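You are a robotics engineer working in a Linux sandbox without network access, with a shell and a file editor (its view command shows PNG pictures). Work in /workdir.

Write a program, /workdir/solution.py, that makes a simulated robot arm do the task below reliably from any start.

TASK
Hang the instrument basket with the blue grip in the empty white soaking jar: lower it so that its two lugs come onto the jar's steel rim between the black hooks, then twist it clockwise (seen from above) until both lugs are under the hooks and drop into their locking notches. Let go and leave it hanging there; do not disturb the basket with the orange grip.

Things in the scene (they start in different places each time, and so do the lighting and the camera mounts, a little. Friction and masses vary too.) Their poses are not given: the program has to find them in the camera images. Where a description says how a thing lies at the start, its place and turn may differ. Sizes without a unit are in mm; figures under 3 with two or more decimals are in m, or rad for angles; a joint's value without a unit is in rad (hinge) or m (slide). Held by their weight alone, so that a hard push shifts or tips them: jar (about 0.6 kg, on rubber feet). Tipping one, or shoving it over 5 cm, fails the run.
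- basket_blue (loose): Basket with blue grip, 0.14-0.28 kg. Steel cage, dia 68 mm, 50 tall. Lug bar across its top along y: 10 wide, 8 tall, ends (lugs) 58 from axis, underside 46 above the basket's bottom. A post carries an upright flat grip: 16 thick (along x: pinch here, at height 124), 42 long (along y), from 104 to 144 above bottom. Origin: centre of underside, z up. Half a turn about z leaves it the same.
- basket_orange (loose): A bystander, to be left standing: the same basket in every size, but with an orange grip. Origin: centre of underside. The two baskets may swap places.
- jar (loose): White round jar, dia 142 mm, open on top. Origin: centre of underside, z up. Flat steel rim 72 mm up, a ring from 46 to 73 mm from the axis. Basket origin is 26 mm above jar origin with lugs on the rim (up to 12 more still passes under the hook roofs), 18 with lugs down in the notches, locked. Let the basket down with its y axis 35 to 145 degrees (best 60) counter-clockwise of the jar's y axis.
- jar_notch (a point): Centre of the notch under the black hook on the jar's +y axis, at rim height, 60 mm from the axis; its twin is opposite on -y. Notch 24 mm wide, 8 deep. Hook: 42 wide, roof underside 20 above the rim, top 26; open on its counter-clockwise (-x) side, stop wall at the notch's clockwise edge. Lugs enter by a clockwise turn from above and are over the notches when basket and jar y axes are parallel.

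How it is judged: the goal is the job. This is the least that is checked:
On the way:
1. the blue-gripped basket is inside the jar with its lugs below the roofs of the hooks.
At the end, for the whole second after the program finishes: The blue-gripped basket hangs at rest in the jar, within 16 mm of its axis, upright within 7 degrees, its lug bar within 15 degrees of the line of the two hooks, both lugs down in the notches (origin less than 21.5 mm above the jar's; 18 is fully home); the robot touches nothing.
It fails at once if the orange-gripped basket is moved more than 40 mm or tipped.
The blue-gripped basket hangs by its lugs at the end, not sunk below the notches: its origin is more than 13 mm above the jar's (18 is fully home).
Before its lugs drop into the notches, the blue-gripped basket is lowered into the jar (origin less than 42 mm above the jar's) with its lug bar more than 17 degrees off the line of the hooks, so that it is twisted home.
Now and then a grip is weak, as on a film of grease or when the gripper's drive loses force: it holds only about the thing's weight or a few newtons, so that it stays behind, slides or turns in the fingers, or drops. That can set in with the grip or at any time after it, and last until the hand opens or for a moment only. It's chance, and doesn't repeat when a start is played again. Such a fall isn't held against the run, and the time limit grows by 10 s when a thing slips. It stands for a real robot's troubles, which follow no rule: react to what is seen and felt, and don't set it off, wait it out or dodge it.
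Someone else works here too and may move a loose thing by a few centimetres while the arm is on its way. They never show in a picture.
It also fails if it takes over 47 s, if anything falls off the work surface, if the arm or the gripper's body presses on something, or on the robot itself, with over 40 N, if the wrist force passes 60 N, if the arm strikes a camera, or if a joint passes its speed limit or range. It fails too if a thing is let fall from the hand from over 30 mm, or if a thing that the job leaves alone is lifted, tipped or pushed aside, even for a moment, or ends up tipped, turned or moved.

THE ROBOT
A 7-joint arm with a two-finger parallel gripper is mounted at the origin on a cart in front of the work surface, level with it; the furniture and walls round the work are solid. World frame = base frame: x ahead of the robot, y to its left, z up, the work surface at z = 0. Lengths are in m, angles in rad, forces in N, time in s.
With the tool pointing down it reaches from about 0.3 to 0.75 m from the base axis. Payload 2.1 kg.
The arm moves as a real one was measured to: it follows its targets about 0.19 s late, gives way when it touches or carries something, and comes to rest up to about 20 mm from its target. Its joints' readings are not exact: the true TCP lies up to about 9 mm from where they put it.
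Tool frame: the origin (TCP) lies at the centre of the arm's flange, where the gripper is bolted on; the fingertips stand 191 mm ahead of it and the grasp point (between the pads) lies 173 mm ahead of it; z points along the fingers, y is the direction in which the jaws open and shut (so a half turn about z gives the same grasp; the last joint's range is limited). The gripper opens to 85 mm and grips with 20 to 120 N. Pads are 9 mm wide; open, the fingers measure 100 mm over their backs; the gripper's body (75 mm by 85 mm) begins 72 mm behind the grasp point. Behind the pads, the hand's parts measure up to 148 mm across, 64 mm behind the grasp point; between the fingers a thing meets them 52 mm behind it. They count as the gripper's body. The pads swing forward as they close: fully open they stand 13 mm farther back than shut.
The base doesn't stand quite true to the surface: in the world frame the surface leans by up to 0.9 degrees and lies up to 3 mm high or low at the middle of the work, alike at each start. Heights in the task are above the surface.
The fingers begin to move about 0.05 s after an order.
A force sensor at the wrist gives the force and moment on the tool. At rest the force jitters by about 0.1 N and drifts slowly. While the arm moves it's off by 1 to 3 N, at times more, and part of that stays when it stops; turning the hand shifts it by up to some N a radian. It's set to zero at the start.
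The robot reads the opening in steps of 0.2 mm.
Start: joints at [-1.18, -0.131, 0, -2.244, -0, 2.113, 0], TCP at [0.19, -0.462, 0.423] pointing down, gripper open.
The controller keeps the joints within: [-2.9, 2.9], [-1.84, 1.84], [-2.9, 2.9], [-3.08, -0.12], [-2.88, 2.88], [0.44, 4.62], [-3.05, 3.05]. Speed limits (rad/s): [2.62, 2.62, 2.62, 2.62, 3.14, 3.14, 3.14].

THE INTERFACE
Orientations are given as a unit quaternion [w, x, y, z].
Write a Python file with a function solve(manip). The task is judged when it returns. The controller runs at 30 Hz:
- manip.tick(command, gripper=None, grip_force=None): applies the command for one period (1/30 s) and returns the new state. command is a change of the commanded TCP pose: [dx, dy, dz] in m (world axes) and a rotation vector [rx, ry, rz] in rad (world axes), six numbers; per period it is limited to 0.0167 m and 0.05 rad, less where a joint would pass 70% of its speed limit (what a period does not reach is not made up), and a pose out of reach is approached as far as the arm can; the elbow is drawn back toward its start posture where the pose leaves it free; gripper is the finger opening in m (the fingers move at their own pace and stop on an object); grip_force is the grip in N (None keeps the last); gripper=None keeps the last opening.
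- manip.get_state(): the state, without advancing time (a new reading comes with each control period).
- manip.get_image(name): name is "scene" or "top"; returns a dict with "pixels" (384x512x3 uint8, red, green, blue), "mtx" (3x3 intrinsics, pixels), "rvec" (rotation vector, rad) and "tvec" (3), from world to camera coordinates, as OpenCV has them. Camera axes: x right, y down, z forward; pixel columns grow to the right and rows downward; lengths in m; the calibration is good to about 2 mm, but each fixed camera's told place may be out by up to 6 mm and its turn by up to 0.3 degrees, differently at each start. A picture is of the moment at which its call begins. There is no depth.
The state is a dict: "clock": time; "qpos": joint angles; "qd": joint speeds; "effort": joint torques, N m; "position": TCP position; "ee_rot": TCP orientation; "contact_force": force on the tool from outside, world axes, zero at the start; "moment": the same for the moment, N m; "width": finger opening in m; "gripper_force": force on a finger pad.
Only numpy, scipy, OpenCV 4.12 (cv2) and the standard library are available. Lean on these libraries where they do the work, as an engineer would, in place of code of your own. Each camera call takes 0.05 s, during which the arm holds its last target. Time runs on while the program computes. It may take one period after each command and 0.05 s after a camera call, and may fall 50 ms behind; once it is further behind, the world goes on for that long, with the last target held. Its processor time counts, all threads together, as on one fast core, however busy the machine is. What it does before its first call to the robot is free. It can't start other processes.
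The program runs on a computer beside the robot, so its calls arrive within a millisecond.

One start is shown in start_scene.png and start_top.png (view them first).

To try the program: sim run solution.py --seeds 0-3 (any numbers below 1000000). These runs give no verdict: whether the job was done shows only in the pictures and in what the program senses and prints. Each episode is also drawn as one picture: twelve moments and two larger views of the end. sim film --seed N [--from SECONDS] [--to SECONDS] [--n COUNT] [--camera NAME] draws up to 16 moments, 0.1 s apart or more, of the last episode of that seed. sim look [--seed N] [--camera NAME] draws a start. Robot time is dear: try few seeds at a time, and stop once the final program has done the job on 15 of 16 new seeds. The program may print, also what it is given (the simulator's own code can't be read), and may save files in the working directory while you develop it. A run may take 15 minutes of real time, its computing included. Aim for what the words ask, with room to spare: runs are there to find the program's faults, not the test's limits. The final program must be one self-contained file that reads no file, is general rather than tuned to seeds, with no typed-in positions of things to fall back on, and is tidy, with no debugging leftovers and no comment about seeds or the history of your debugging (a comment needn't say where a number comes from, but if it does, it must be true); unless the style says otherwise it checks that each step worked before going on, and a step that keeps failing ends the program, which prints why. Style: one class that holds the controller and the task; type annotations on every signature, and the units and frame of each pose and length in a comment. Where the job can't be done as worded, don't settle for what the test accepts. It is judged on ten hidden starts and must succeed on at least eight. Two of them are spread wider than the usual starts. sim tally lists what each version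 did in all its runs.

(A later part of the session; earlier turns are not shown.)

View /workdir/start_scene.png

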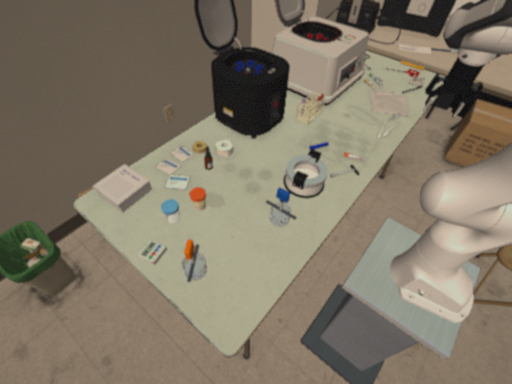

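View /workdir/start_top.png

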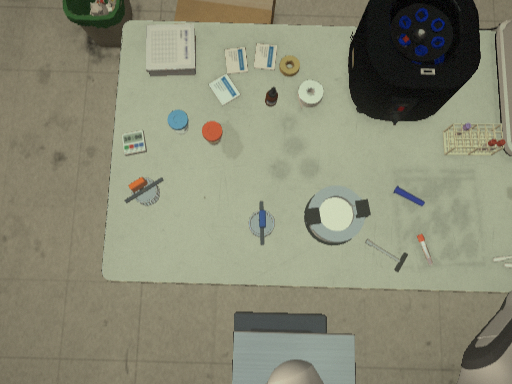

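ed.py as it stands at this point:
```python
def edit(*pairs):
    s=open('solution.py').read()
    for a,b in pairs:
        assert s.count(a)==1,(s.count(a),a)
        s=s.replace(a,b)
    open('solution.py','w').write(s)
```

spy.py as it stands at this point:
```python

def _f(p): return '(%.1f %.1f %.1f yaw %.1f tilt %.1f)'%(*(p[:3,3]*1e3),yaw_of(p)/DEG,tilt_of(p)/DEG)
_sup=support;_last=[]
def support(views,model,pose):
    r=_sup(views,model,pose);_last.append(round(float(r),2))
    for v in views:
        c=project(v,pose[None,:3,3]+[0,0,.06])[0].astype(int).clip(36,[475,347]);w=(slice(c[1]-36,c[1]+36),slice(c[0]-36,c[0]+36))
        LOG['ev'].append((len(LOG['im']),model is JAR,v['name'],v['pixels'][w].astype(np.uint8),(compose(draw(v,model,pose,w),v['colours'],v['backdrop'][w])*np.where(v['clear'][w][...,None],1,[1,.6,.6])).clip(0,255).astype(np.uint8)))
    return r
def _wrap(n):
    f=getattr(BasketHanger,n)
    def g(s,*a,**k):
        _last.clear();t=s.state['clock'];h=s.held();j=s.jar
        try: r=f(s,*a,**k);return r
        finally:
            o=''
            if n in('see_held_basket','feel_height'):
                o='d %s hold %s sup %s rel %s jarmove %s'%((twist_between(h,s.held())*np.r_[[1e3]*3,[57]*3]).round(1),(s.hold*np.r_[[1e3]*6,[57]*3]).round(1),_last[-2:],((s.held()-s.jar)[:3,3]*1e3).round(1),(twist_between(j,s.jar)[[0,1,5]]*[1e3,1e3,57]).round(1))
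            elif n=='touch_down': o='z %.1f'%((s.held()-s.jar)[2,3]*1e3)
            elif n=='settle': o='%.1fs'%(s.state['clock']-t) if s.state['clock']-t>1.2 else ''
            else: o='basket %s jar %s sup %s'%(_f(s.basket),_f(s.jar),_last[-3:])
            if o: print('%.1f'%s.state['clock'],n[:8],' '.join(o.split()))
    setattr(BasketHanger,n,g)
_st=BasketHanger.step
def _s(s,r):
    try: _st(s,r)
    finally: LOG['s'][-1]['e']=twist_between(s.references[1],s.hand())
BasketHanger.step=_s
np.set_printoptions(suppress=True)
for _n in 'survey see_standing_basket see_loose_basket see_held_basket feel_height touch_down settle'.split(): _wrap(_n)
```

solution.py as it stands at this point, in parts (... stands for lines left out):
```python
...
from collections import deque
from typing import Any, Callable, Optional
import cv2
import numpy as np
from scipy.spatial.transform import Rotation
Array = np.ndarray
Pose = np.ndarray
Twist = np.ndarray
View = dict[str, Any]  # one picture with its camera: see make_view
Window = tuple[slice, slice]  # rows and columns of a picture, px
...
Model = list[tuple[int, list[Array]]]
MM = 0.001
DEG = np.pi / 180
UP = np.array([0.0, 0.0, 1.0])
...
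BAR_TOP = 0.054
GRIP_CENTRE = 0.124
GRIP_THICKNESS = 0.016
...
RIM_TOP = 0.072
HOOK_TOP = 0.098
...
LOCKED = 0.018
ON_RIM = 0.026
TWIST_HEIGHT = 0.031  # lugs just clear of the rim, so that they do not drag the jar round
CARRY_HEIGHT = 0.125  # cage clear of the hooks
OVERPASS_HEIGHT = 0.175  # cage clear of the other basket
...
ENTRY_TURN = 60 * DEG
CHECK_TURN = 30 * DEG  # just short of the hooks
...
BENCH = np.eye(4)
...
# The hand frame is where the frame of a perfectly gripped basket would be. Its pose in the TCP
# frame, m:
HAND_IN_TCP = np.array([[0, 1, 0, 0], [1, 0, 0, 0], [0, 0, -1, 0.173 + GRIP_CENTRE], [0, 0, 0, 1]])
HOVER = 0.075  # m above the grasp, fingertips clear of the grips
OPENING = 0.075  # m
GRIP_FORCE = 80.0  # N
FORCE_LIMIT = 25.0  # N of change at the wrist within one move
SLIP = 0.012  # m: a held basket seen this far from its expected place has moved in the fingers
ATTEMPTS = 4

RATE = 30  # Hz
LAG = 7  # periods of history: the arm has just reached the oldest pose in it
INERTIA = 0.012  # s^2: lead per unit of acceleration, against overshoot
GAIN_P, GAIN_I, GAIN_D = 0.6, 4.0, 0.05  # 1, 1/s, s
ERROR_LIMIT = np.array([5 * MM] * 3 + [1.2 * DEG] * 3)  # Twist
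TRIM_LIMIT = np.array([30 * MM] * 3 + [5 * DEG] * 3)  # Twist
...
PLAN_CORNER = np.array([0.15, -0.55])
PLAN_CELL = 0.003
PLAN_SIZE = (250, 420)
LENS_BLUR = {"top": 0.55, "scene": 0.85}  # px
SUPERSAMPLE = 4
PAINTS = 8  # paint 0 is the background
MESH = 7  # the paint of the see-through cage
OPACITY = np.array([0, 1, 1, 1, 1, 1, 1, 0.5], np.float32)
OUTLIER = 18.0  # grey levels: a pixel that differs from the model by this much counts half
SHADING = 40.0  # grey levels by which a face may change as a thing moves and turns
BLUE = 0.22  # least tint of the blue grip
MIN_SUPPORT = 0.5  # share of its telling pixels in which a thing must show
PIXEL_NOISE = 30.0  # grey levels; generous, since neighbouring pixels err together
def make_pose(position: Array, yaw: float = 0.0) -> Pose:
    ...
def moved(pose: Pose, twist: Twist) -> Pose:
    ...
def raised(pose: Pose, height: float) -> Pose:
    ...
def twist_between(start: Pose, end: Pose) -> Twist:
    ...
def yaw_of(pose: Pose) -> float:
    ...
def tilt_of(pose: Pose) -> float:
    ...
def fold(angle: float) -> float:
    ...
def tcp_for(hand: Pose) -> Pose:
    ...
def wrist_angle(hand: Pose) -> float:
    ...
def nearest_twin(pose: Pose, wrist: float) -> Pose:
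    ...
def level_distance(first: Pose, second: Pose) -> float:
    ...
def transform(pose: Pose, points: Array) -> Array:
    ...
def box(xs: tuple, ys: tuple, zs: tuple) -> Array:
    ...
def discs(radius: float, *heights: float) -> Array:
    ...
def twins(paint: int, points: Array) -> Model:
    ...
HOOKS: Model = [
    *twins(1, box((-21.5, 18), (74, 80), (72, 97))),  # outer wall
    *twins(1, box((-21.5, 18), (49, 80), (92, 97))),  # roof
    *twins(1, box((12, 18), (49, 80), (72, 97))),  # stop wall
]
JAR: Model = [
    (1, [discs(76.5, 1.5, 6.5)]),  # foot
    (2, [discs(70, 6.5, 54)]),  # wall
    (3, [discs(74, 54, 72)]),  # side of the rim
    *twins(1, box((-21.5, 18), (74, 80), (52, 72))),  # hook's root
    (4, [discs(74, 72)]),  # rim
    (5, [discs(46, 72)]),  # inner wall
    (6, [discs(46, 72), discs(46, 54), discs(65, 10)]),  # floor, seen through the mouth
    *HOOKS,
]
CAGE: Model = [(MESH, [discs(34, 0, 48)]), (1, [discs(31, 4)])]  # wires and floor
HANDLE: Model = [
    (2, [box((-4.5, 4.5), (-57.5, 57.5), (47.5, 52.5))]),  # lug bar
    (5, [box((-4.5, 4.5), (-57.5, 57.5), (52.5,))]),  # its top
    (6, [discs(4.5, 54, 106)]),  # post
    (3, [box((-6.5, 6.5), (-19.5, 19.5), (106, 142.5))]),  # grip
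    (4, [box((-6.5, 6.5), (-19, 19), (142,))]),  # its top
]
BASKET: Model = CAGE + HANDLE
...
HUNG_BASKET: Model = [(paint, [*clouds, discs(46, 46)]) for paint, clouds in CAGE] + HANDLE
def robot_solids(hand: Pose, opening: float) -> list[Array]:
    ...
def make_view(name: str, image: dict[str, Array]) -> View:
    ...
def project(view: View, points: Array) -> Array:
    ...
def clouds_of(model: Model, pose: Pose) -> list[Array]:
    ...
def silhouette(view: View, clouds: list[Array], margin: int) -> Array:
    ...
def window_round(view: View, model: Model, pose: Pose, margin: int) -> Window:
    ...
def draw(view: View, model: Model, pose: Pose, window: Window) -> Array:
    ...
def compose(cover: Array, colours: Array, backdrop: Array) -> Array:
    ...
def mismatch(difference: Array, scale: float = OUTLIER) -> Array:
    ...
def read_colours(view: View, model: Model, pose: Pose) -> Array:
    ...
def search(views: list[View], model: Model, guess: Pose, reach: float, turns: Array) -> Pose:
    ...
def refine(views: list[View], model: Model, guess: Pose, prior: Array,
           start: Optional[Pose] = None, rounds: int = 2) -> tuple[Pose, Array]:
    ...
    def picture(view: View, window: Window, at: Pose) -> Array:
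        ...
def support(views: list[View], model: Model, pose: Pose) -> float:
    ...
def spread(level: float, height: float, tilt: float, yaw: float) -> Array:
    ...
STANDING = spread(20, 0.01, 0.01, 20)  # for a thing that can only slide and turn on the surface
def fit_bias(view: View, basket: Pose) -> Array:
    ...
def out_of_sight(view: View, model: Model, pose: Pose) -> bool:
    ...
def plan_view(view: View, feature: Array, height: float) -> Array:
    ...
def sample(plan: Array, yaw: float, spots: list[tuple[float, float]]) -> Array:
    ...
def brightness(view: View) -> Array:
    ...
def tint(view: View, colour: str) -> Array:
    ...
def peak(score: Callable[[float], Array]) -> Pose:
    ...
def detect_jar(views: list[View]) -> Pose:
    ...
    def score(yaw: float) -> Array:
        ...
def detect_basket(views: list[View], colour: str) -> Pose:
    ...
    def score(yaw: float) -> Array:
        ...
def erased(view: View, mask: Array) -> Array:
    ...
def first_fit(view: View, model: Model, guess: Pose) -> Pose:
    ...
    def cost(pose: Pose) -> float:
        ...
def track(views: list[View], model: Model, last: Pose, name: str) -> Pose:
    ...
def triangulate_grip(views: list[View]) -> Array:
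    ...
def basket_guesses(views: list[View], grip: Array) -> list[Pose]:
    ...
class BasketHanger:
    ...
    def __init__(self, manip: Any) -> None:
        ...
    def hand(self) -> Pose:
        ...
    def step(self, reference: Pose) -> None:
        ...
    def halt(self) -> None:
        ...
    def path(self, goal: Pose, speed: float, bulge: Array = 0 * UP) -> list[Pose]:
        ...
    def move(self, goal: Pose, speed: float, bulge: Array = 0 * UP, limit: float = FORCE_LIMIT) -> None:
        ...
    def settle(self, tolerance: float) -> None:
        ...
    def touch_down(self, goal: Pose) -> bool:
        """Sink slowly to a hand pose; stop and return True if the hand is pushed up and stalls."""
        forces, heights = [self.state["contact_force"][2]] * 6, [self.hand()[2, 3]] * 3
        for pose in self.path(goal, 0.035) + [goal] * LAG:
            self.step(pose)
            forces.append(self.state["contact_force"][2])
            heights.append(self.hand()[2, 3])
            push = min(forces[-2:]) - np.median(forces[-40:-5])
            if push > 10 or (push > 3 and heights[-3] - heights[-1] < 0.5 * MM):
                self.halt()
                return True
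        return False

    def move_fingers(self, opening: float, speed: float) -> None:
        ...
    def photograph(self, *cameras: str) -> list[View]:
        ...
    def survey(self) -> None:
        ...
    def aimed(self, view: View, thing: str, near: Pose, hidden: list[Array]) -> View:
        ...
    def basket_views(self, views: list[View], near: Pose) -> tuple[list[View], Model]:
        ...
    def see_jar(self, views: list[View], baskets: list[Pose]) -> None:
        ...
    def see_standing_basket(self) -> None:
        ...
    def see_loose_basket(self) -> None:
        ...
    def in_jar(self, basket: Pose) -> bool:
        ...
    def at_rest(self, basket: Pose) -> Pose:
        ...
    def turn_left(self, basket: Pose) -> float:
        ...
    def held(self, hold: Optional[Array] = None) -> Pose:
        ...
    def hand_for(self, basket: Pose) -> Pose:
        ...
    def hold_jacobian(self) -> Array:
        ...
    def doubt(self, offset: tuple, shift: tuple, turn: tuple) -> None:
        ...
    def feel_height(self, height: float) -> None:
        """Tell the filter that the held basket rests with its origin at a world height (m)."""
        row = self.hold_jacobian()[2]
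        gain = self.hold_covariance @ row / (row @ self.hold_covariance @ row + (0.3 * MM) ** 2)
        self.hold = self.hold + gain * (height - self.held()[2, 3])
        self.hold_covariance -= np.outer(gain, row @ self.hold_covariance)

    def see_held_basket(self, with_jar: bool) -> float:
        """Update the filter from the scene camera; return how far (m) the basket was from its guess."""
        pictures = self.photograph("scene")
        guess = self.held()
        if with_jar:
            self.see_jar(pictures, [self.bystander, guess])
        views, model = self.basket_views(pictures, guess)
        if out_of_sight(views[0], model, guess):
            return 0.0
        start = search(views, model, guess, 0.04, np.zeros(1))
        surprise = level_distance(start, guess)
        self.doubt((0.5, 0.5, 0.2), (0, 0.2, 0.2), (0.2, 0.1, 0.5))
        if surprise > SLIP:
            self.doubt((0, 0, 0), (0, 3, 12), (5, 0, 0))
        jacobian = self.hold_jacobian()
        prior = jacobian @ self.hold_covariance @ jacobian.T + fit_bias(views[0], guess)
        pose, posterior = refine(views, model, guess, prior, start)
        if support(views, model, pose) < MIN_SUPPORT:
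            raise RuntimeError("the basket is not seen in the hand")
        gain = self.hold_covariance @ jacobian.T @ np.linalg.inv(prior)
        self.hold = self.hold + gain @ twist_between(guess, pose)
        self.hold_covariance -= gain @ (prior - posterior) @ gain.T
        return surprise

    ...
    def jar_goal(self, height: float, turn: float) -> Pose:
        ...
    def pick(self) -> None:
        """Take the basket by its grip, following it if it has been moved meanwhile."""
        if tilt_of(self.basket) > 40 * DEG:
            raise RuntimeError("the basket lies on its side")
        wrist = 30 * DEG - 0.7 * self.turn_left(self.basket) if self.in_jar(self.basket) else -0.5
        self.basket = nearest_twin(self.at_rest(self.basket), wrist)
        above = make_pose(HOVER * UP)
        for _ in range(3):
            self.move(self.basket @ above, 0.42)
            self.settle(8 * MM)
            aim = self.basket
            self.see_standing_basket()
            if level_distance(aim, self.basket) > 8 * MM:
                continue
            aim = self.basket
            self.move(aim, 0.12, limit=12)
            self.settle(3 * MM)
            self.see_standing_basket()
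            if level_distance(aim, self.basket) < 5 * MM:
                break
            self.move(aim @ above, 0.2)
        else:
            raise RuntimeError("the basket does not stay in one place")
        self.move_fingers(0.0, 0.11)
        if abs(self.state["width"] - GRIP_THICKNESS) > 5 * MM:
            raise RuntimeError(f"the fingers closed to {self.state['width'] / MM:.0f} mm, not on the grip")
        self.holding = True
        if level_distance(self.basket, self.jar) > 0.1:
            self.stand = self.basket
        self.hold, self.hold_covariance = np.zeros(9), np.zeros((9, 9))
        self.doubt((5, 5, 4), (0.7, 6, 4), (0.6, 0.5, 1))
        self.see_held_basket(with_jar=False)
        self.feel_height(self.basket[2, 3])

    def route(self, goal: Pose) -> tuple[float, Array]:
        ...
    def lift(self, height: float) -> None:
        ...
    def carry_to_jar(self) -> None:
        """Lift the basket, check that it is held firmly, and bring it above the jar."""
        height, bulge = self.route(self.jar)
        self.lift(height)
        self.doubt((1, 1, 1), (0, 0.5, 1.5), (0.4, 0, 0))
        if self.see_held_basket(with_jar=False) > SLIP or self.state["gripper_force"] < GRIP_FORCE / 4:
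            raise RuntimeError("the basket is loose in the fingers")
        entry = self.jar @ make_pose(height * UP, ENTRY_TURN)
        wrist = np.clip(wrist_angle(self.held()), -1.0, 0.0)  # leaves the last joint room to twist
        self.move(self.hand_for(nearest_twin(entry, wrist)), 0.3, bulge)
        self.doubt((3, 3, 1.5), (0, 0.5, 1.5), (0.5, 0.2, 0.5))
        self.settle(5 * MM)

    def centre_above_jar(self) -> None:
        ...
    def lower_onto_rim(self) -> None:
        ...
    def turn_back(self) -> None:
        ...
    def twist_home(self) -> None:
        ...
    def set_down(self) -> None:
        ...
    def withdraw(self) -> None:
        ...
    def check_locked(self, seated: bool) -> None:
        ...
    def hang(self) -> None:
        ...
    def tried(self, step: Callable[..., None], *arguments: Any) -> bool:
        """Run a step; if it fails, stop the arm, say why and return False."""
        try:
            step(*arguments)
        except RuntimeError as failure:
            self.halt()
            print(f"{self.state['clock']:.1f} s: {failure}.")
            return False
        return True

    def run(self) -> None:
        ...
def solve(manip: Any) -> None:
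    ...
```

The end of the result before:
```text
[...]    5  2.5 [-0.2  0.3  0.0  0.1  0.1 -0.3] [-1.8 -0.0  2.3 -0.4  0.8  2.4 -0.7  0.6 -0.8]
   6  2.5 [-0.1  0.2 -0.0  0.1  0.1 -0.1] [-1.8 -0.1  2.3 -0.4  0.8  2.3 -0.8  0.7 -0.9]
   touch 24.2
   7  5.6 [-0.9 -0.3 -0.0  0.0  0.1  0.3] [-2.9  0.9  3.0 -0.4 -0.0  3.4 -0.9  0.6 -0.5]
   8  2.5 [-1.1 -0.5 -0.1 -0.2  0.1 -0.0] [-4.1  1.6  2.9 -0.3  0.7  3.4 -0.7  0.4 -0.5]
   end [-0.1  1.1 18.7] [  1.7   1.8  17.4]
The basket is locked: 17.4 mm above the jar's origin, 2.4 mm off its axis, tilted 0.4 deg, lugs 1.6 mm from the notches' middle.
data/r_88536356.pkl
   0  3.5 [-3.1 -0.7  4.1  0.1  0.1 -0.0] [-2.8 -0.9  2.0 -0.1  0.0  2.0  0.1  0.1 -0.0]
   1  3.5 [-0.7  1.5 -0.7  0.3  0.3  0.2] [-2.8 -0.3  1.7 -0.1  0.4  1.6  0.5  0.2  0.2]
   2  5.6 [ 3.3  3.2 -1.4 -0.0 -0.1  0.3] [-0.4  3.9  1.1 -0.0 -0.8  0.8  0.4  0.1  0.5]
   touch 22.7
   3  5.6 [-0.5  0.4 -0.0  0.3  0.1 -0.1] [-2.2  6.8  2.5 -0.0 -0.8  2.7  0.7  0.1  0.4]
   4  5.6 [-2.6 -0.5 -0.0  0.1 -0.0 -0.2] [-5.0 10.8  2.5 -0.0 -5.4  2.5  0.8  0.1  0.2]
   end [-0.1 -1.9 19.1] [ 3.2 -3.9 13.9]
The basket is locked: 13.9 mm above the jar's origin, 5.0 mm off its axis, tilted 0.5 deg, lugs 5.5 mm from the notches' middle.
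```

```bash
cd /workdir; python3 - <<'E'
from ed import edit
edit(('''        surprise = level_distance(start, guess)
''','''        start = refine(views, model, start, spread(20, 0.01, 0.01, 5), rounds=1)[0]
'''),
('''        if surprise > SLIP:
            self.doubt((0, 0, 0), (0, 3, 12), (5, 0, 0))
        jacobian = self.hold_jacobian()
''','''        jacobian = self.hold_jacobian()
        uncertainty = np.sqrt(np.trace(jacobian[:3] @ self.hold_covariance @ jacobian[:3].T))
        slipped = bool(level_distance(start, guess) > SLIP + 1.3 * uncertainty)
        if slipped:
            self.doubt((0, 0, 0), (0, 3, 12), (5, 0, 0))
'''),('        return surprise\n','        return slipped\n'),('            return 0.0\n','            return False\n'),
('''with_jar: bool) -> float:
        """Update the filter from the scene camera; return how far (m) the basket was from its guess."""''','''with_jar: bool) -> bool:
        """Update the filter from the scene camera; return whether the basket has moved in the fingers."""'''),
('(with_jar=False) > SLIP','(with_jar=False)'),
('SLIP = 0.012  # m: a held basket seen this far from its expected place has moved in the fingers','SLIP = 0.005  # m: a held basket seen this far beyond its uncertainty has moved in the fingers'))
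E
sed -i "s/o='d %s hold %s sup %s rel %s jarmove %s'%((twist_between(h,s.held())\*np.r_\[\[1e3\]\*3,\[57\]\*3\]).round(1),/o='d %s hold %s sup %s rel %s jar %s'%((twist_between(h,s.held())[:3]*1e3).round(0),/" spy.py; sh d.sh 12-19
```

```text
seed 12: ran (24.25 s, 0.75 s of it while the program computed)
  peaks (forces smoothed over 0.04 s; joint_speed as a share of its limit): {'wrist_N': 7.55, 'joint_speed': 0.51}
  printed:
    0.0 survey basket (565.4 394.8 0.0 yaw 74.3 tilt 0.0) jar (445.1 61.2 0.0 yaw -23.2 tilt 0.0) sup [0.9, 0.99, 0.91]
    4.3 see_stan basket (565.3 394.8 -0.0 yaw -105.7 tilt 0.0) jar (445.1 61.2 0.0 yaw -23.2 tilt 0.0) sup [0.94, 0.94]
    5.6 see_stan basket (565.6 394.7 0.0 yaw -105.7 tilt 0.0) jar (445.1 61.2 0.0 yaw -23.2 tilt 0.0) sup [0.93, 0.93]
    6.5 see_held d [ 1. -0. 1.] hold [ 0.3 0. 0.4 -0. 0.5 0.4 0.1 -0. 0. ] sup [0.89] rel [121.9 334.1 -1.1] jar [0. 0. 0.]
    6.5 feel_hei d [-1. 0. 1.] hold [ 0.1 0.2 0.9 -0. 0.1 0.9 0.1 -0. 0. ] sup [] rel [121.3 334.4 -0. ] jar [0. 0. 0.]
    7.8 see_held d [ 0. 1. -0.] hold [ 0.2 1.5 0.8 -0. -0.1 0.6 0.3 -0. 0.3] sup [0.94] rel [121.4 335.5 126.6] jar [0. 0. 0.]
    10.4 see_held d [-1. -3. 1.] hold [-2.2 0.6 1.2 -0. 1.5 1.1 0.5 -0.1 0.5] sup [1.0, 0.96] rel [ -0.8 -6.5 124.7] jar [0.1 0.1 0.2]
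    11.4 see_held d [-0. 0. -0.] hold [-2.4 0.8 1.2 -0. 1.4 1. 0.5 -0.1 0.9] sup [1.0, 0.96] rel [ 0.5 -0.3 108.3] jar [0. 0. 0.1]
    14.4 touch_do z 24.4
    14.4 feel_hei d [-1. 1. 2.] hold [-2.8 1.6 1.9 0. 0.9 1.9 0.5 -0.1 0.9] sup [] rel [ 1.7 1.9 26. ] jar [0. 0. 0.]
    14.4 see_held d [-2. 1. -0.] hold [-3.8 1.9 1.7 0. 1. 2. -0.1 -0.1 0.5] sup [0.89, 0.97] rel [ 0.2 3.2 25.9] jar [-0.2 -0.2 0.3]
    16.7 see_held d [-3. -1. -0.] hold [-6.9 5.8 1.6 0.2 5.4 2.1 -0.1 -0.2 0.3] sup [0.88, 0.93] rel [-3.6 -1.8 31.8] jar [ 0.2 0.1 -0.2]
    18.8 touch_do z 18.5
    22.5 see_loos basket (447.3 57.6 19.9 yaw 156.2 tilt 0.5) jar (445.1 61.2 -0.0 yaw -23.0 tilt 0.0) sup [0.93, 0.68, 0.93]
    The basket is locked: 19.9 mm above the jar's origin, 4.3 mm off its axis, tilted 0.5 deg, lugs 4.1 mm from the notches' middle.
    data/r_88720645.pkl
seed 13: ran (25.93 s, 0.88 s of it while the program computed)
  peaks (forces smoothed over 0.04 s; joint_speed as a share of its limit): {'wrist_N': 8.52, 'joint_speed': 0.51}; upsets: ['basket_blue was moved 32 mm at 3.1 s']
  printed:
    0.0 survey basket (554.6 458.3 -0.0 yaw 8.4 tilt 0.0) jar (604.5 -34.4 0.0 yaw -18.0 tilt 0.0) sup [0.94, 0.99, 0.98]
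    4.7 see_stan basket (536.6 431.6 -0.0 yaw 8.6 tilt 0.0) jar (604.5 -34.4 0.0 yaw -18.0 tilt 0.0) sup [0.31, 0.98]
    5.6 see_stan basket (536.8 431.2 -0.0 yaw 8.4 tilt 0.0) jar (604.5 -34.4 0.0 yaw -18.0 tilt 0.0) sup [0.98, 0.98]
    6.9 see_stan basket (536.6 431.0 -0.0 yaw 8.2 tilt 0.0) jar (604.5 -34.4 0.0 yaw -18.0 tilt 0.0) sup [0.93, 0.93]
    7.7 see_held d [-0. -1. 1.] hold [-0.5 -0.6 0.3 -0. -0.7 0.3 0. 0.1 0.1] sup [0.95] rel [-67.1 465.3 -1.7] jar [0. 0. 0.]
    7.7 feel_hei d [-1. 0. 2.] hold [-1.3 -0.5 1.1 -0. -0.4 1.1 0. 0.1 0.1] sup [] rel [-68. 465.7 -0. ] jar [0. 0. 0.]
    9.1 see_held d [0. 1. 0.] hold [-0.8 0.3 1.1 -0. -0.1 1.1 0.2 0.2 0.1] sup [0.96] rel [-67.9 467.1 127. ] jar [0. 0. 0.]
    11.4 see_held d [5. 0. 2.] hold [ 1.8 3.3 1.8 -0.1 -2.7 1.9 -0.3 0. 0.6] sup [0.99, 0.96] rel [ 2.4 -2.2 126.6] jar [-0. -0. 0.6]
    13.0 see_held d [-1. 1. -0.] hold [ 1. 3.9 1.7 -0. -2.6 1.8 -0.2 -0.1 0.4] sup [0.99, 0.98] rel [ -0.7 2.1 108.8] jar [-0. 0.1 0.1]
    16.0 touch_do z 26.1
    16.0 feel_hei d [ 0. -0. -0.] hold [ 1.1 3.8 1.7 -0. -2.6 1.7 -0.2 -0.1 0.4] sup [] rel [ 1.9 -0.3 26. ] jar [0. 0. 0.]
    16.0 see_held d [-1. 1. -0.] hold [ 0.3 4.1 1.7 -0. -2.3 1.7 -0.2 -0.1 0.4] sup [0.94, 0.99] rel [ 1.1 0.5 25.9] jar [-0.2 -0.1 0.1]
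    18.2 see_held d [-1. -0. -0.] hold [-1. 5.4 1.6 -0.1 -3.8 1.7 -0.1 -0.2 -0. ] sup [0.93, 0.98] rel [-1.1 -1.4 31.4] jar [-0. -0. -0.]
    20.4 touch_do z 17.7
    24.1 see_loos basket (607.8 -33.6 16.8 yaw 162.4 tilt 0.8) jar (605.1 -34.9 -0.0 yaw -17.1 tilt 0.0) sup [0.98, 0.97, 0.98]
    The basket is locked: 16.8 mm above the jar's origin, 3.0 mm off its axis, tilted 0.8 deg, lugs 2.7 mm from the notches' middle.
    data/r_88720487.pkl
seed 14: ran (25.67 s, 0.78 s of it while the program computed)
  peaks (forces smoothed over 0.04 s; joint_speed as a share of its limit): {'wrist_N': 8.3, 'joint_speed': 0.33}
  printed:
    0.0 survey basket (562.3 114.0 0.0 yaw 32.0 tilt 0.0) jar (572.1 -66.2 0.0 yaw 24.2 tilt 0.0) sup [0.95, 1.0, 1.0]
    4.1 see_stan basket (562.0 114.4 0.0 yaw 31.7 tilt 0.0) jar (572.1 -66.2 0.0 yaw 24.2 tilt 0.0) sup [0.99, 0.99]
    5.4 see_stan basket (561.9 114.4 0.0 yaw 31.7 tilt 0.0) jar (572.1 -66.2 0.0 yaw 24.2 tilt 0.0) sup [1.0, 1.0]
    6.3 see_held d [-0. -0. 2.] hold [-0.2 -0.1 0.8 -0. -0.1 0.8 -0.1 0. -0.4] sup [1.0] rel [ -8.6 178. -1.2] jar [0. 0. 0.]
    6.3 feel_hei d [-1. 1. 1.] hold [-0.5 0.1 1.4 -0. 0.6 1.4 -0.1 0. -0.4] sup [] rel [ -9.3 178.8 -0. ] jar [0. 0. 0.]
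    7.6 see_held d [ 1. 1. -0.] hold [ 0.2 1.1 1.3 -0. 0.8 1.1 -0.1 0. -0.1] sup [1.0] rel [ -9.1 180. 126.9] jar [0. 0. 0.]
    10.3 see_held d [-11. 8. -2.] hold [-4.5 7.8 0.5 -0. -5.5 0.1 -0.3 0. 0.3] sup [1.0, 0.99] rel [-10.6 6.5 122.8] jar [-0.1 -0.1 -0. ]
    12.8 settle 1.8s
    12.8 see_held d [-0. 0. -0.] hold [-4.6 7.9 0.4 -0. -5.6 0.1 -0.4 0.1 0.3] sup [1.0, 0.98] rel [ 0.6 1.2 110. ] jar [ 0. -0. 0.]
    15.9 touch_do z 23.7
    15.9 feel_hei d [-2. 2. 2.] hold [-5.3 10.1 1.4 -0.1 -6.6 1.3 -0.4 0.1 0.3] sup [] rel [ 0.3 1.7 26. ] jar [0. 0. 0.]
    15.9 see_held d [-1. -0. -0.] hold [-5.5 9.9 1.4 -0.1 -6.5 1.3 -0.5 0.1 0.4] sup [0.99, 0.99] rel [-0.4 1.9 26. ] jar [ 0.2 -0.3 -0. ]
    18.1 see_held d [-0. 0. -0.] hold [-5.7 10.2 1.4 -0. -6.6 1.3 -0.6 0.1 0.5] sup [0.99, 1.0] rel [ 0.2 0.5 31.1] jar [-0. 0.1 -0.1]
    20.3 touch_do z 17.8
    23.9 see_loos basket (570.8 -63.5 21.6 yaw 23.2 tilt 0.3) jar (572.0 -66.2 0.0 yaw 24.1 tilt 0.0) sup [0.95, 0.8, 0.95]
    The basket is locked: 21.6 mm above the jar's origin, 3.0 mm off its axis, tilted 0.3 deg, lugs 1.1 mm from the notches' middle.
    data/r_88720048.pkl
seed 15: ran (24.52 s, 0.76 s of it while the program computed)
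  peaks (forces smoothed over 0.04 s; joint_speed as a share of its limit): {'wrist_N': 7.43, 'joint_speed': 0.34}
  printed:
    0.0 survey basket (505.7 157.6 0.0 yaw -53.7 tilt 0.0) jar (468.0 5.8 -0.0 yaw -32.0 tilt 0.0) sup [0.91, 0.99, 0.9]
    3.8 see_stan basket (505.8 157.5 -0.0 yaw -53.9 tilt 0.0) jar (468.0 5.8 -0.0 yaw -32.0 tilt 0.0) sup [0.92, 0.92]
    5.8 see_stan basket (506.0 157.8 -0.0 yaw -54.0 tilt 0.0) jar (468.0 5.8 -0.0 yaw -32.0 tilt 0.0) sup [0.88, 0.88]
    6.7 see_held d [-4. 2. -4.] hold [-2.4 2.4 -1.8 -0.1 -0.8 -1.8 -0.1 0.3 -0.3] sup [0.9] rel [ 37.1 153.4 -3.4] jar [0. 0. 0.]
    6.7 feel_hei d [-2. 2. 3.] hold [-4.1 4.4 -0.1 -0.1 -1. -0.1 -0.1 0.3 -0.3] sup [] rel [ 35.3 155.4 -0. ] jar [0. 0. 0.]
    8.1 see_held d [ 0. 2. -1.] hold [-3.9 5.4 -0.6 -0.1 -0.7 -1. -0. 0.6 -0.2] sup [0.93] rel [ 35. 156.6 126.2] jar [0. 0. 0.]
    10.3 see_held d [-2. -2. -0.] hold [-6.5 4.5 -0.6 -0. 0.6 -1.1 -0.1 0.5 -0.3] sup [0.99, 0.97] rel [ -2.7 -3.4 124.7] jar [ 0. 0.1 -0.3]
    11.8 see_held d [-0. -0. -0.] hold [-6.6 4.2 -0.7 -0. 0.8 -1.1 -0.2 0.4 -0.5] sup [0.99, 0.96] rel [ 0.4 -0.5 108.6] jar [ 0. -0. -0.1]
    14.8 touch_do z 24.3
    14.8 feel_hei d [-1. 2. 2.] hold [-7.2 5.3 0.1 0. 0.2 -0.2 -0.2 0.4 -0.5] sup [] rel [ 0.8 1. 26. ] jar [0. 0. 0.]
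    14.8 see_held d [-1. -1. 0.] hold [-7.9 5. 0.1 0. 0.3 -0.2 -0.2 0.3 -0.6] sup [0.9, 0.98] rel [ 0. 0.6 26. ] jar [-0.1 -0.2 -0.2]
    17.1 see_held d [-1. -0. -0.] hold [-9.2 6.4 0. 0.1 2.1 -0.2 -0.3 0.3 -0.4] sup [0.9, 0.95] rel [-1.9 -0. 31.4] jar [0. 0.1 0.1]
    19.2 touch_do z 18.1
    22.7 see_loos basket (473.8 3.5 13.5 yaw 147.6 tilt 0.9) jar (468.5 5.5 -0.0 yaw -32.1 tilt 0.0) sup [0.96, 0.96, 0.96]
    The basket is locked: 13.5 mm above the jar's origin, 5.7 mm off its axis, tilted 0.9 deg, lugs 6.1 mm from the notches' middle.
    data/r_88729258.pkl
seed 16: ran (26.07 s, 0.87 s of it while the program computed)
  peaks (forces smoothed over 0.04 s; joint_speed as a share of its limit): {'wrist_N': 5.27, 'joint_speed': 0.55}; upsets: ['basket_blue was moved 20 mm at 2.7 s']
  printed:
    0.0 survey basket (364.6 457.9 -0.0 yaw -86.0 tilt 0.0) jar (608.8 -72.1 0.0 yaw -11.5 tilt 0.0) sup [0.94, 0.98, 1.0]
    4.7 settle 1.5s
    4.7 see_stan basket (384.6 453.9 0.0 yaw -86.2 tilt 0.0) jar (608.8 -72.1 0.0 yaw -11.5 tilt 0.0) sup [0.56, 0.98]
    5.5 see_stan basket (384.5 453.9 -0.0 yaw -86.0 tilt 0.0) jar (608.8 -72.1 0.0 yaw -11.5 tilt 0.0) sup [0.99, 0.99]
    6.8 see_stan basket (384.8 453.8 -0.0 yaw -86.2 tilt 0.0) jar (608.8 -72.1 0.0 yaw -11.5 tilt 0.0) sup [0.97, 0.97]
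    7.7 see_held d [-1. -2. -1.] hold [-0.3 -2. -0.5 0. -0.6 -0.5 0.1 0.1 -0.4] sup [0.96] rel [-222.8 523.4 -4.2] jar [0. 0. 0.]
    7.7 feel_hei d [-1. 1. 4.] hold [-0.9 -1.3 1.6 0. -1.4 1.6 0.1 0.1 -0.4] sup [] rel [-224.2 524. -0. ] jar [0. 0. 0.]
    9.0 see_held d [1. 1. 0.] hold [-0.2 0. 1.6 0. -1.1 1.8 0.2 0.1 -0.5] sup [0.97] rel [-223. 525.1 127.6] jar [0. 0. 0.]
    12.9 settle 1.2s
    12.9 see_held d [ 1. -1. -0.] hold [-0.4 0.1 1.6 0. -1.5 1.7 1.1 0.3 -0.3] sup [0.99, 0.91] rel [ 2. 1.5 125. ] jar [ 0.1 -0. 0.4]
    16.3 touch_do z 26.2
    16.3 feel_hei d [ 0. -0. -0.] hold [-0.4 -0. 1.5 0. -1.4 1.6 1.1 0.3 -0.3] sup [] rel [ 2.5 -0.8 26. ] jar [0. 0. 0.]
    16.3 see_held d [-2. 1. -0.] hold [-2. 0.4 1.5 0.1 -1.5 1.6 1.1 0.3 -0.4] sup [0.94, 0.99] rel [ 0.7 -0. 25.9] jar [ 0. -0.2 0.2]
    18.5 see_held d [-4. -3. -0.] hold [-7.8 4.5 1.5 0.2 4.7 1.5 1.7 0.2 -0.5] sup [0.93, 0.96] rel [-3.4 -4.8 30.8] jar [-0.1 -0.1 -0.1]
    20.6 touch_do z 18.2
    24.3 see_loos basket (609.9 -71.5 16.2 yaw 168.9 tilt 0.1) jar (608.8 -72.1 -0.0 yaw -11.1 tilt 0.0) sup [0.94, 0.87, 0.94]
    The basket is locked: 16.3 mm above the jar's origin, 1.3 mm off its axis, tilted 0.1 deg, lugs 0.9 mm from the notches' middle.
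    data/r_88760419.pkl
seed 17: ran (23.16 s, 0.78 s of it while the program computed)
  peaks (forces smoothed over 0.04 s; joint_speed as a share of its limit): {'wrist_N': 9.56, 'joint_speed': 0.37}
  printed:
    0.0 survey basket (518.0 183.4 0.0 yaw 64.4 tilt 0.0) jar (468.8 -160.5 0.0 yaw -9.9 tilt 0.0) sup [0.97, 1.0, 1.0]
    3.9 see_stan basket (517.9 183.5 0.0 yaw -116.1 tilt 0.0) jar (468.8 -160.5 0.0 yaw -9.9 tilt 0.0) sup [1.0, 1.0]
    5.9 see_stan basket (517.9 183.5 0.0 yaw -116.1 tilt 0.0) jar (468.8 -160.5 0.0 yaw -9.9 tilt 0.0) sup [1.0, 1.0]
    6.8 see_held d [-1. 1. 0.] hold [-0.3 0.6 0.1 -0. -0.7 0.1 -0.1 0. -0.1] sup [0.99] rel [ 50.1 345.1 0. ] jar [0. 0. 0.]
    6.8 feel_hei d [ 0. -0. -0.] hold [-0.3 0.6 0.1 -0. -0.7 0.1 -0.1 0. -0.1] sup [] rel [ 50.1 345.1 -0. ] jar [0. 0. 0.]
    8.1 see_held d [ 1. 1. -1.] hold [ 0.5 2. -0.1 -0. -0.7 -0.3 -0.2 0. 0.2] sup [0.97] rel [ 50.4 346.3 126.9] jar [0. 0. 0.]
    10.1 see_held d [ 2. 2. -0.] hold [ 3.3 2.8 -0.1 -0. -1.4 -0.3 -0.3 0.1 -0. ] sup [0.99, 0.99] rel [ 0.2 -1.6 125.7] jar [-0.1 0.3 0.2]
    13.5 touch_do z 24.9
    13.5 feel_hei d [-1. 1. 1.] hold [ 3. 3.7 0.4 -0. -1.8 0.3 -0.4 0.1 -0. ] sup [] rel [ 1. 1. 26.] jar [0. 0. 0.]
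    13.5 see_held d [-1. -0. 0.] hold [ 2.2 3.4 0.5 -0. -1.7 0.2 -0.5 0.1 0.4] sup [0.99, 0.99] rel [ 0.1 0.8 26. ] jar [-0.2 -0. 0.2]
    16.0 see_held d [-4. -1. -0.] hold [-3.4 8.3 0.4 0.2 4.5 0.1 -0.4 -0.1 0.1] sup [0.98, 0.99] rel [-4. -0.5 31. ] jar [ 0. -0. 0.]
    18.1 touch_do z 18.0
    21.4 see_loos basket (471.6 -164.3 16.4 yaw 171.6 tilt 0.6) jar (468.7 -160.4 0.0 yaw -9.6 tilt 0.0) sup [0.98, 0.69, 0.98]
    The basket is locked: 16.4 mm above the jar's origin, 4.9 mm off its axis, tilted 0.6 deg, lugs 4.5 mm from the notches' middle.
    data/r_88757364.pkl
seed 18: ran (23.77 s, 0.6 s of it while the program computed)
  peaks (forces smoothed over 0.04 s; joint_speed as a share of its limit): {'wrist_N': 6.72, 'joint_speed': 0.41}; upsets: ['basket_blue was moved 35 mm at 2.5 s']
  printed:
    0.0 survey basket (469.0 249.9 -0.0 yaw 61.2 tilt 0.0) jar (423.8 -109.4 -0.0 yaw -29.8 tilt 0.0) sup [0.97, 1.0, 1.0]
    4.0 settle 1.2s
    4.0 see_stan basket (499.6 266.3 -0.0 yaw -118.8 tilt 0.0) jar (423.8 -109.4 -0.0 yaw -29.8 tilt 0.0) sup [0.31, 1.0]
    5.1 see_stan basket (499.4 266.3 -0.0 yaw -118.9 tilt 0.0) jar (423.8 -109.4 -0.0 yaw -29.8 tilt 0.0) sup [1.0, 1.0]
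    6.3 see_stan basket (499.8 266.1 -0.0 yaw -118.9 tilt 0.0) jar (423.8 -109.4 -0.0 yaw -29.8 tilt 0.0) sup [1.0, 1.0]
    7.2 see_held d [-0. -1. 1.] hold [-0.3 -0.5 0.4 0. -0. 0.4 0. 0. -0.3] sup [0.99] rel [ 77.2 373.9 -2. ] jar [0. 0. 0.]
    7.2 feel_hei d [-1. 1. 2.] hold [-0.6 -0. 1.4 0. -0.7 1.4 0. 0. -0.3] sup [] rel [ 76.2 374.8 -0. ] jar [0. 0. 0.]
    8.6 see_held d [ 1. 1. -0.] hold [ 0.2 1. 1.4 -0. -0.7 1.4 0.3 0.1 -0.1] sup [0.99] rel [ 77.4 375.4 127.4] jar [0. 0. 0.]
    10.6 see_held d [ 1. 1. -1.] hold [ 1.1 2.2 0.9 0. -1.9 0.8 0.8 0.1 -0.3] sup [1.0, 0.97] rel [ -2.2 -0.8 124.1] jar [ 0. 0.1 -0. ]
    13.9 touch_do z 26.0
    13.9 feel_hei d [ 0. -0. -0.] hold [ 1.1 2.2 0.9 0. -1.9 0.8 0.8 0.1 -0.3] sup [] rel [ 1.3 0. 26. ] jar [0. 0. 0.]
    13.9 see_held d [-1. 1. -0.] hold [-0.1 2.7 1. 0. -1.8 0.7 0.6 0.1 -0.4] sup [1.0, 0.99] rel [ 0. 1. 26.] jar [-0.2 -0.1 0.2]
    16.3 see_held d [-4. -1. -0.] hold [-4.2 8.7 1. 0.2 4.7 0.6 0.7 0.1 -0.4] sup [0.99, 0.97] rel [-3.6 -1.5 31.6] jar [ 0.1 0.1 -0.1]
    18.9 touch_do z 18.1
    22.2 see_loos basket (425.8 -114.9 15.9 yaw 150.3 tilt 0.4) jar (423.8 -109.3 -0.0 yaw -29.5 tilt 0.0) sup [0.98, 0.98, 0.98]
    The basket is locked: 15.9 mm above the jar's origin, 5.9 mm off its axis, tilted 0.4 deg, lugs 4.4 mm from the notches' middle.
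    data/r_88769022.pkl
seed 19: ran (23.28 s, 0.72 s of it while the program computed)
  peaks (forces smoothed over 0.04 s; joint_speed as a share of its limit): {'wrist_N': 7.0, 'joint_speed': 0.34}
  printed:
    0.0 survey basket (578.9 187.3 0.0 yaw 46.0 tilt 0.0) jar (621.7 -5.4 0.0 yaw -31.2 tilt 0.0) sup [0.93, 1.0, 1.0]
    4.3 see_stan basket (578.6 187.5 0.0 yaw 45.6 tilt 0.0) jar (621.7 -5.4 0.0 yaw -31.2 tilt 0.0) sup [1.0, 1.0]
    5.6 see_stan basket (578.4 187.6 0.0 yaw 45.5 tilt 0.0) jar (621.7 -5.4 0.0 yaw -31.2 tilt 0.0) sup [1.0, 1.0]
    6.5 see_held d [ 2. -1. 1.] hold [ 0.8 -0.1 0.7 0. -0.9 0.7 -0.1 0. -0.5] sup [0.97] rel [-41.1 192.4 -1.6] jar [0. 0. 0.]
    6.5 feel_hei d [-1. 1. 2.] hold [ 0.4 0.2 1.5 0. -0.2 1.5 -0.1 0. -0.5] sup [] rel [-42.1 193.2 -0. ] jar [0. 0. 0.]
    7.8 see_held d [ 0. 1. -1.] hold [ 1.1 1.5 1.3 0. 0. 1.1 -0.1 0.1 -0.9] sup [0.99] rel [-41.8 194.5 126.7] jar [0. 0. 0.]
    9.4 see_held d [ 2. -1. 1.] hold [ 2.5 1. 1.8 0. 0.4 1.6 -0.6 0.1 -0.6] sup [0.99, 0.99] rel [ 2.6 -4.9 125.1] jar [-0.1 -0. 0. ]
    10.3 see_held d [-0. 1. -0.] hold [ 2.2 1.6 1.7 0. 0.4 1.5 -0.5 0.2 -0.1] sup [0.99, 0.99] rel [ 0.1 0.2 109.1] jar [0. 0. 0.]
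    13.3 touch_do z 26.6
    13.3 feel_hei d [ 0. -0. -1.] hold [ 2.6 1.2 1.5 0. 0.3 1.2 -0.5 0.2 -0.1] sup [] rel [ 2. -0.2 26. ] jar [0. 0. 0.]
    13.3 see_held d [-1. -0. -0.] hold [ 1.4 1.4 1.4 0. 0. 1.3 -0.6 0.3 0. ] sup [0.93, 0.98] rel [ 1. -0.5 26. ] jar [-0.1 -0.1 0.1]
    15.5 see_held d [-5. -1. -0.] hold [-3.3 8.6 1.4 -0. -7.9 1.2 -0.9 0.3 0. ] sup [0.91, 0.98] rel [-5.1 -1.1 31.8] jar [-0. 0.1 0.3]
    17.7 touch_do z 17.7
    21.5 see_loos basket (623.5 -5.3 16.6 yaw 148.8 tilt 0.3) jar (621.6 -5.4 -0.0 yaw -30.9 tilt 0.0) sup [0.95, 0.95, 0.95]
    The basket is locked: 16.6 mm above the jar's origin, 1.8 mm off its axis, tilted 0.3 deg, lugs 1.9 mm from the notches' middle.
    data/r_88774557.pkl
seed 12 drawn, picture: /workdir/pics/film_28_12.png
seed 13 drawn, picture: /workdir/pics/film_28_13.png
seed 14 drawn, picture: /workdir/pics/film_28_14.png
seed 15 drawn, picture: /workdir/pics/film_28_15.png
seed 16 drawn, picture: /workdir/pics/film_28_16.png
seed 17 drawn, picture: /workdir/pics/film_28_17.png
seed 18 drawn, picture: /workdir/pics/film_28_18.png
seed 19 drawn, picture: /workdir/pics/film_28_19.png
8 run
```

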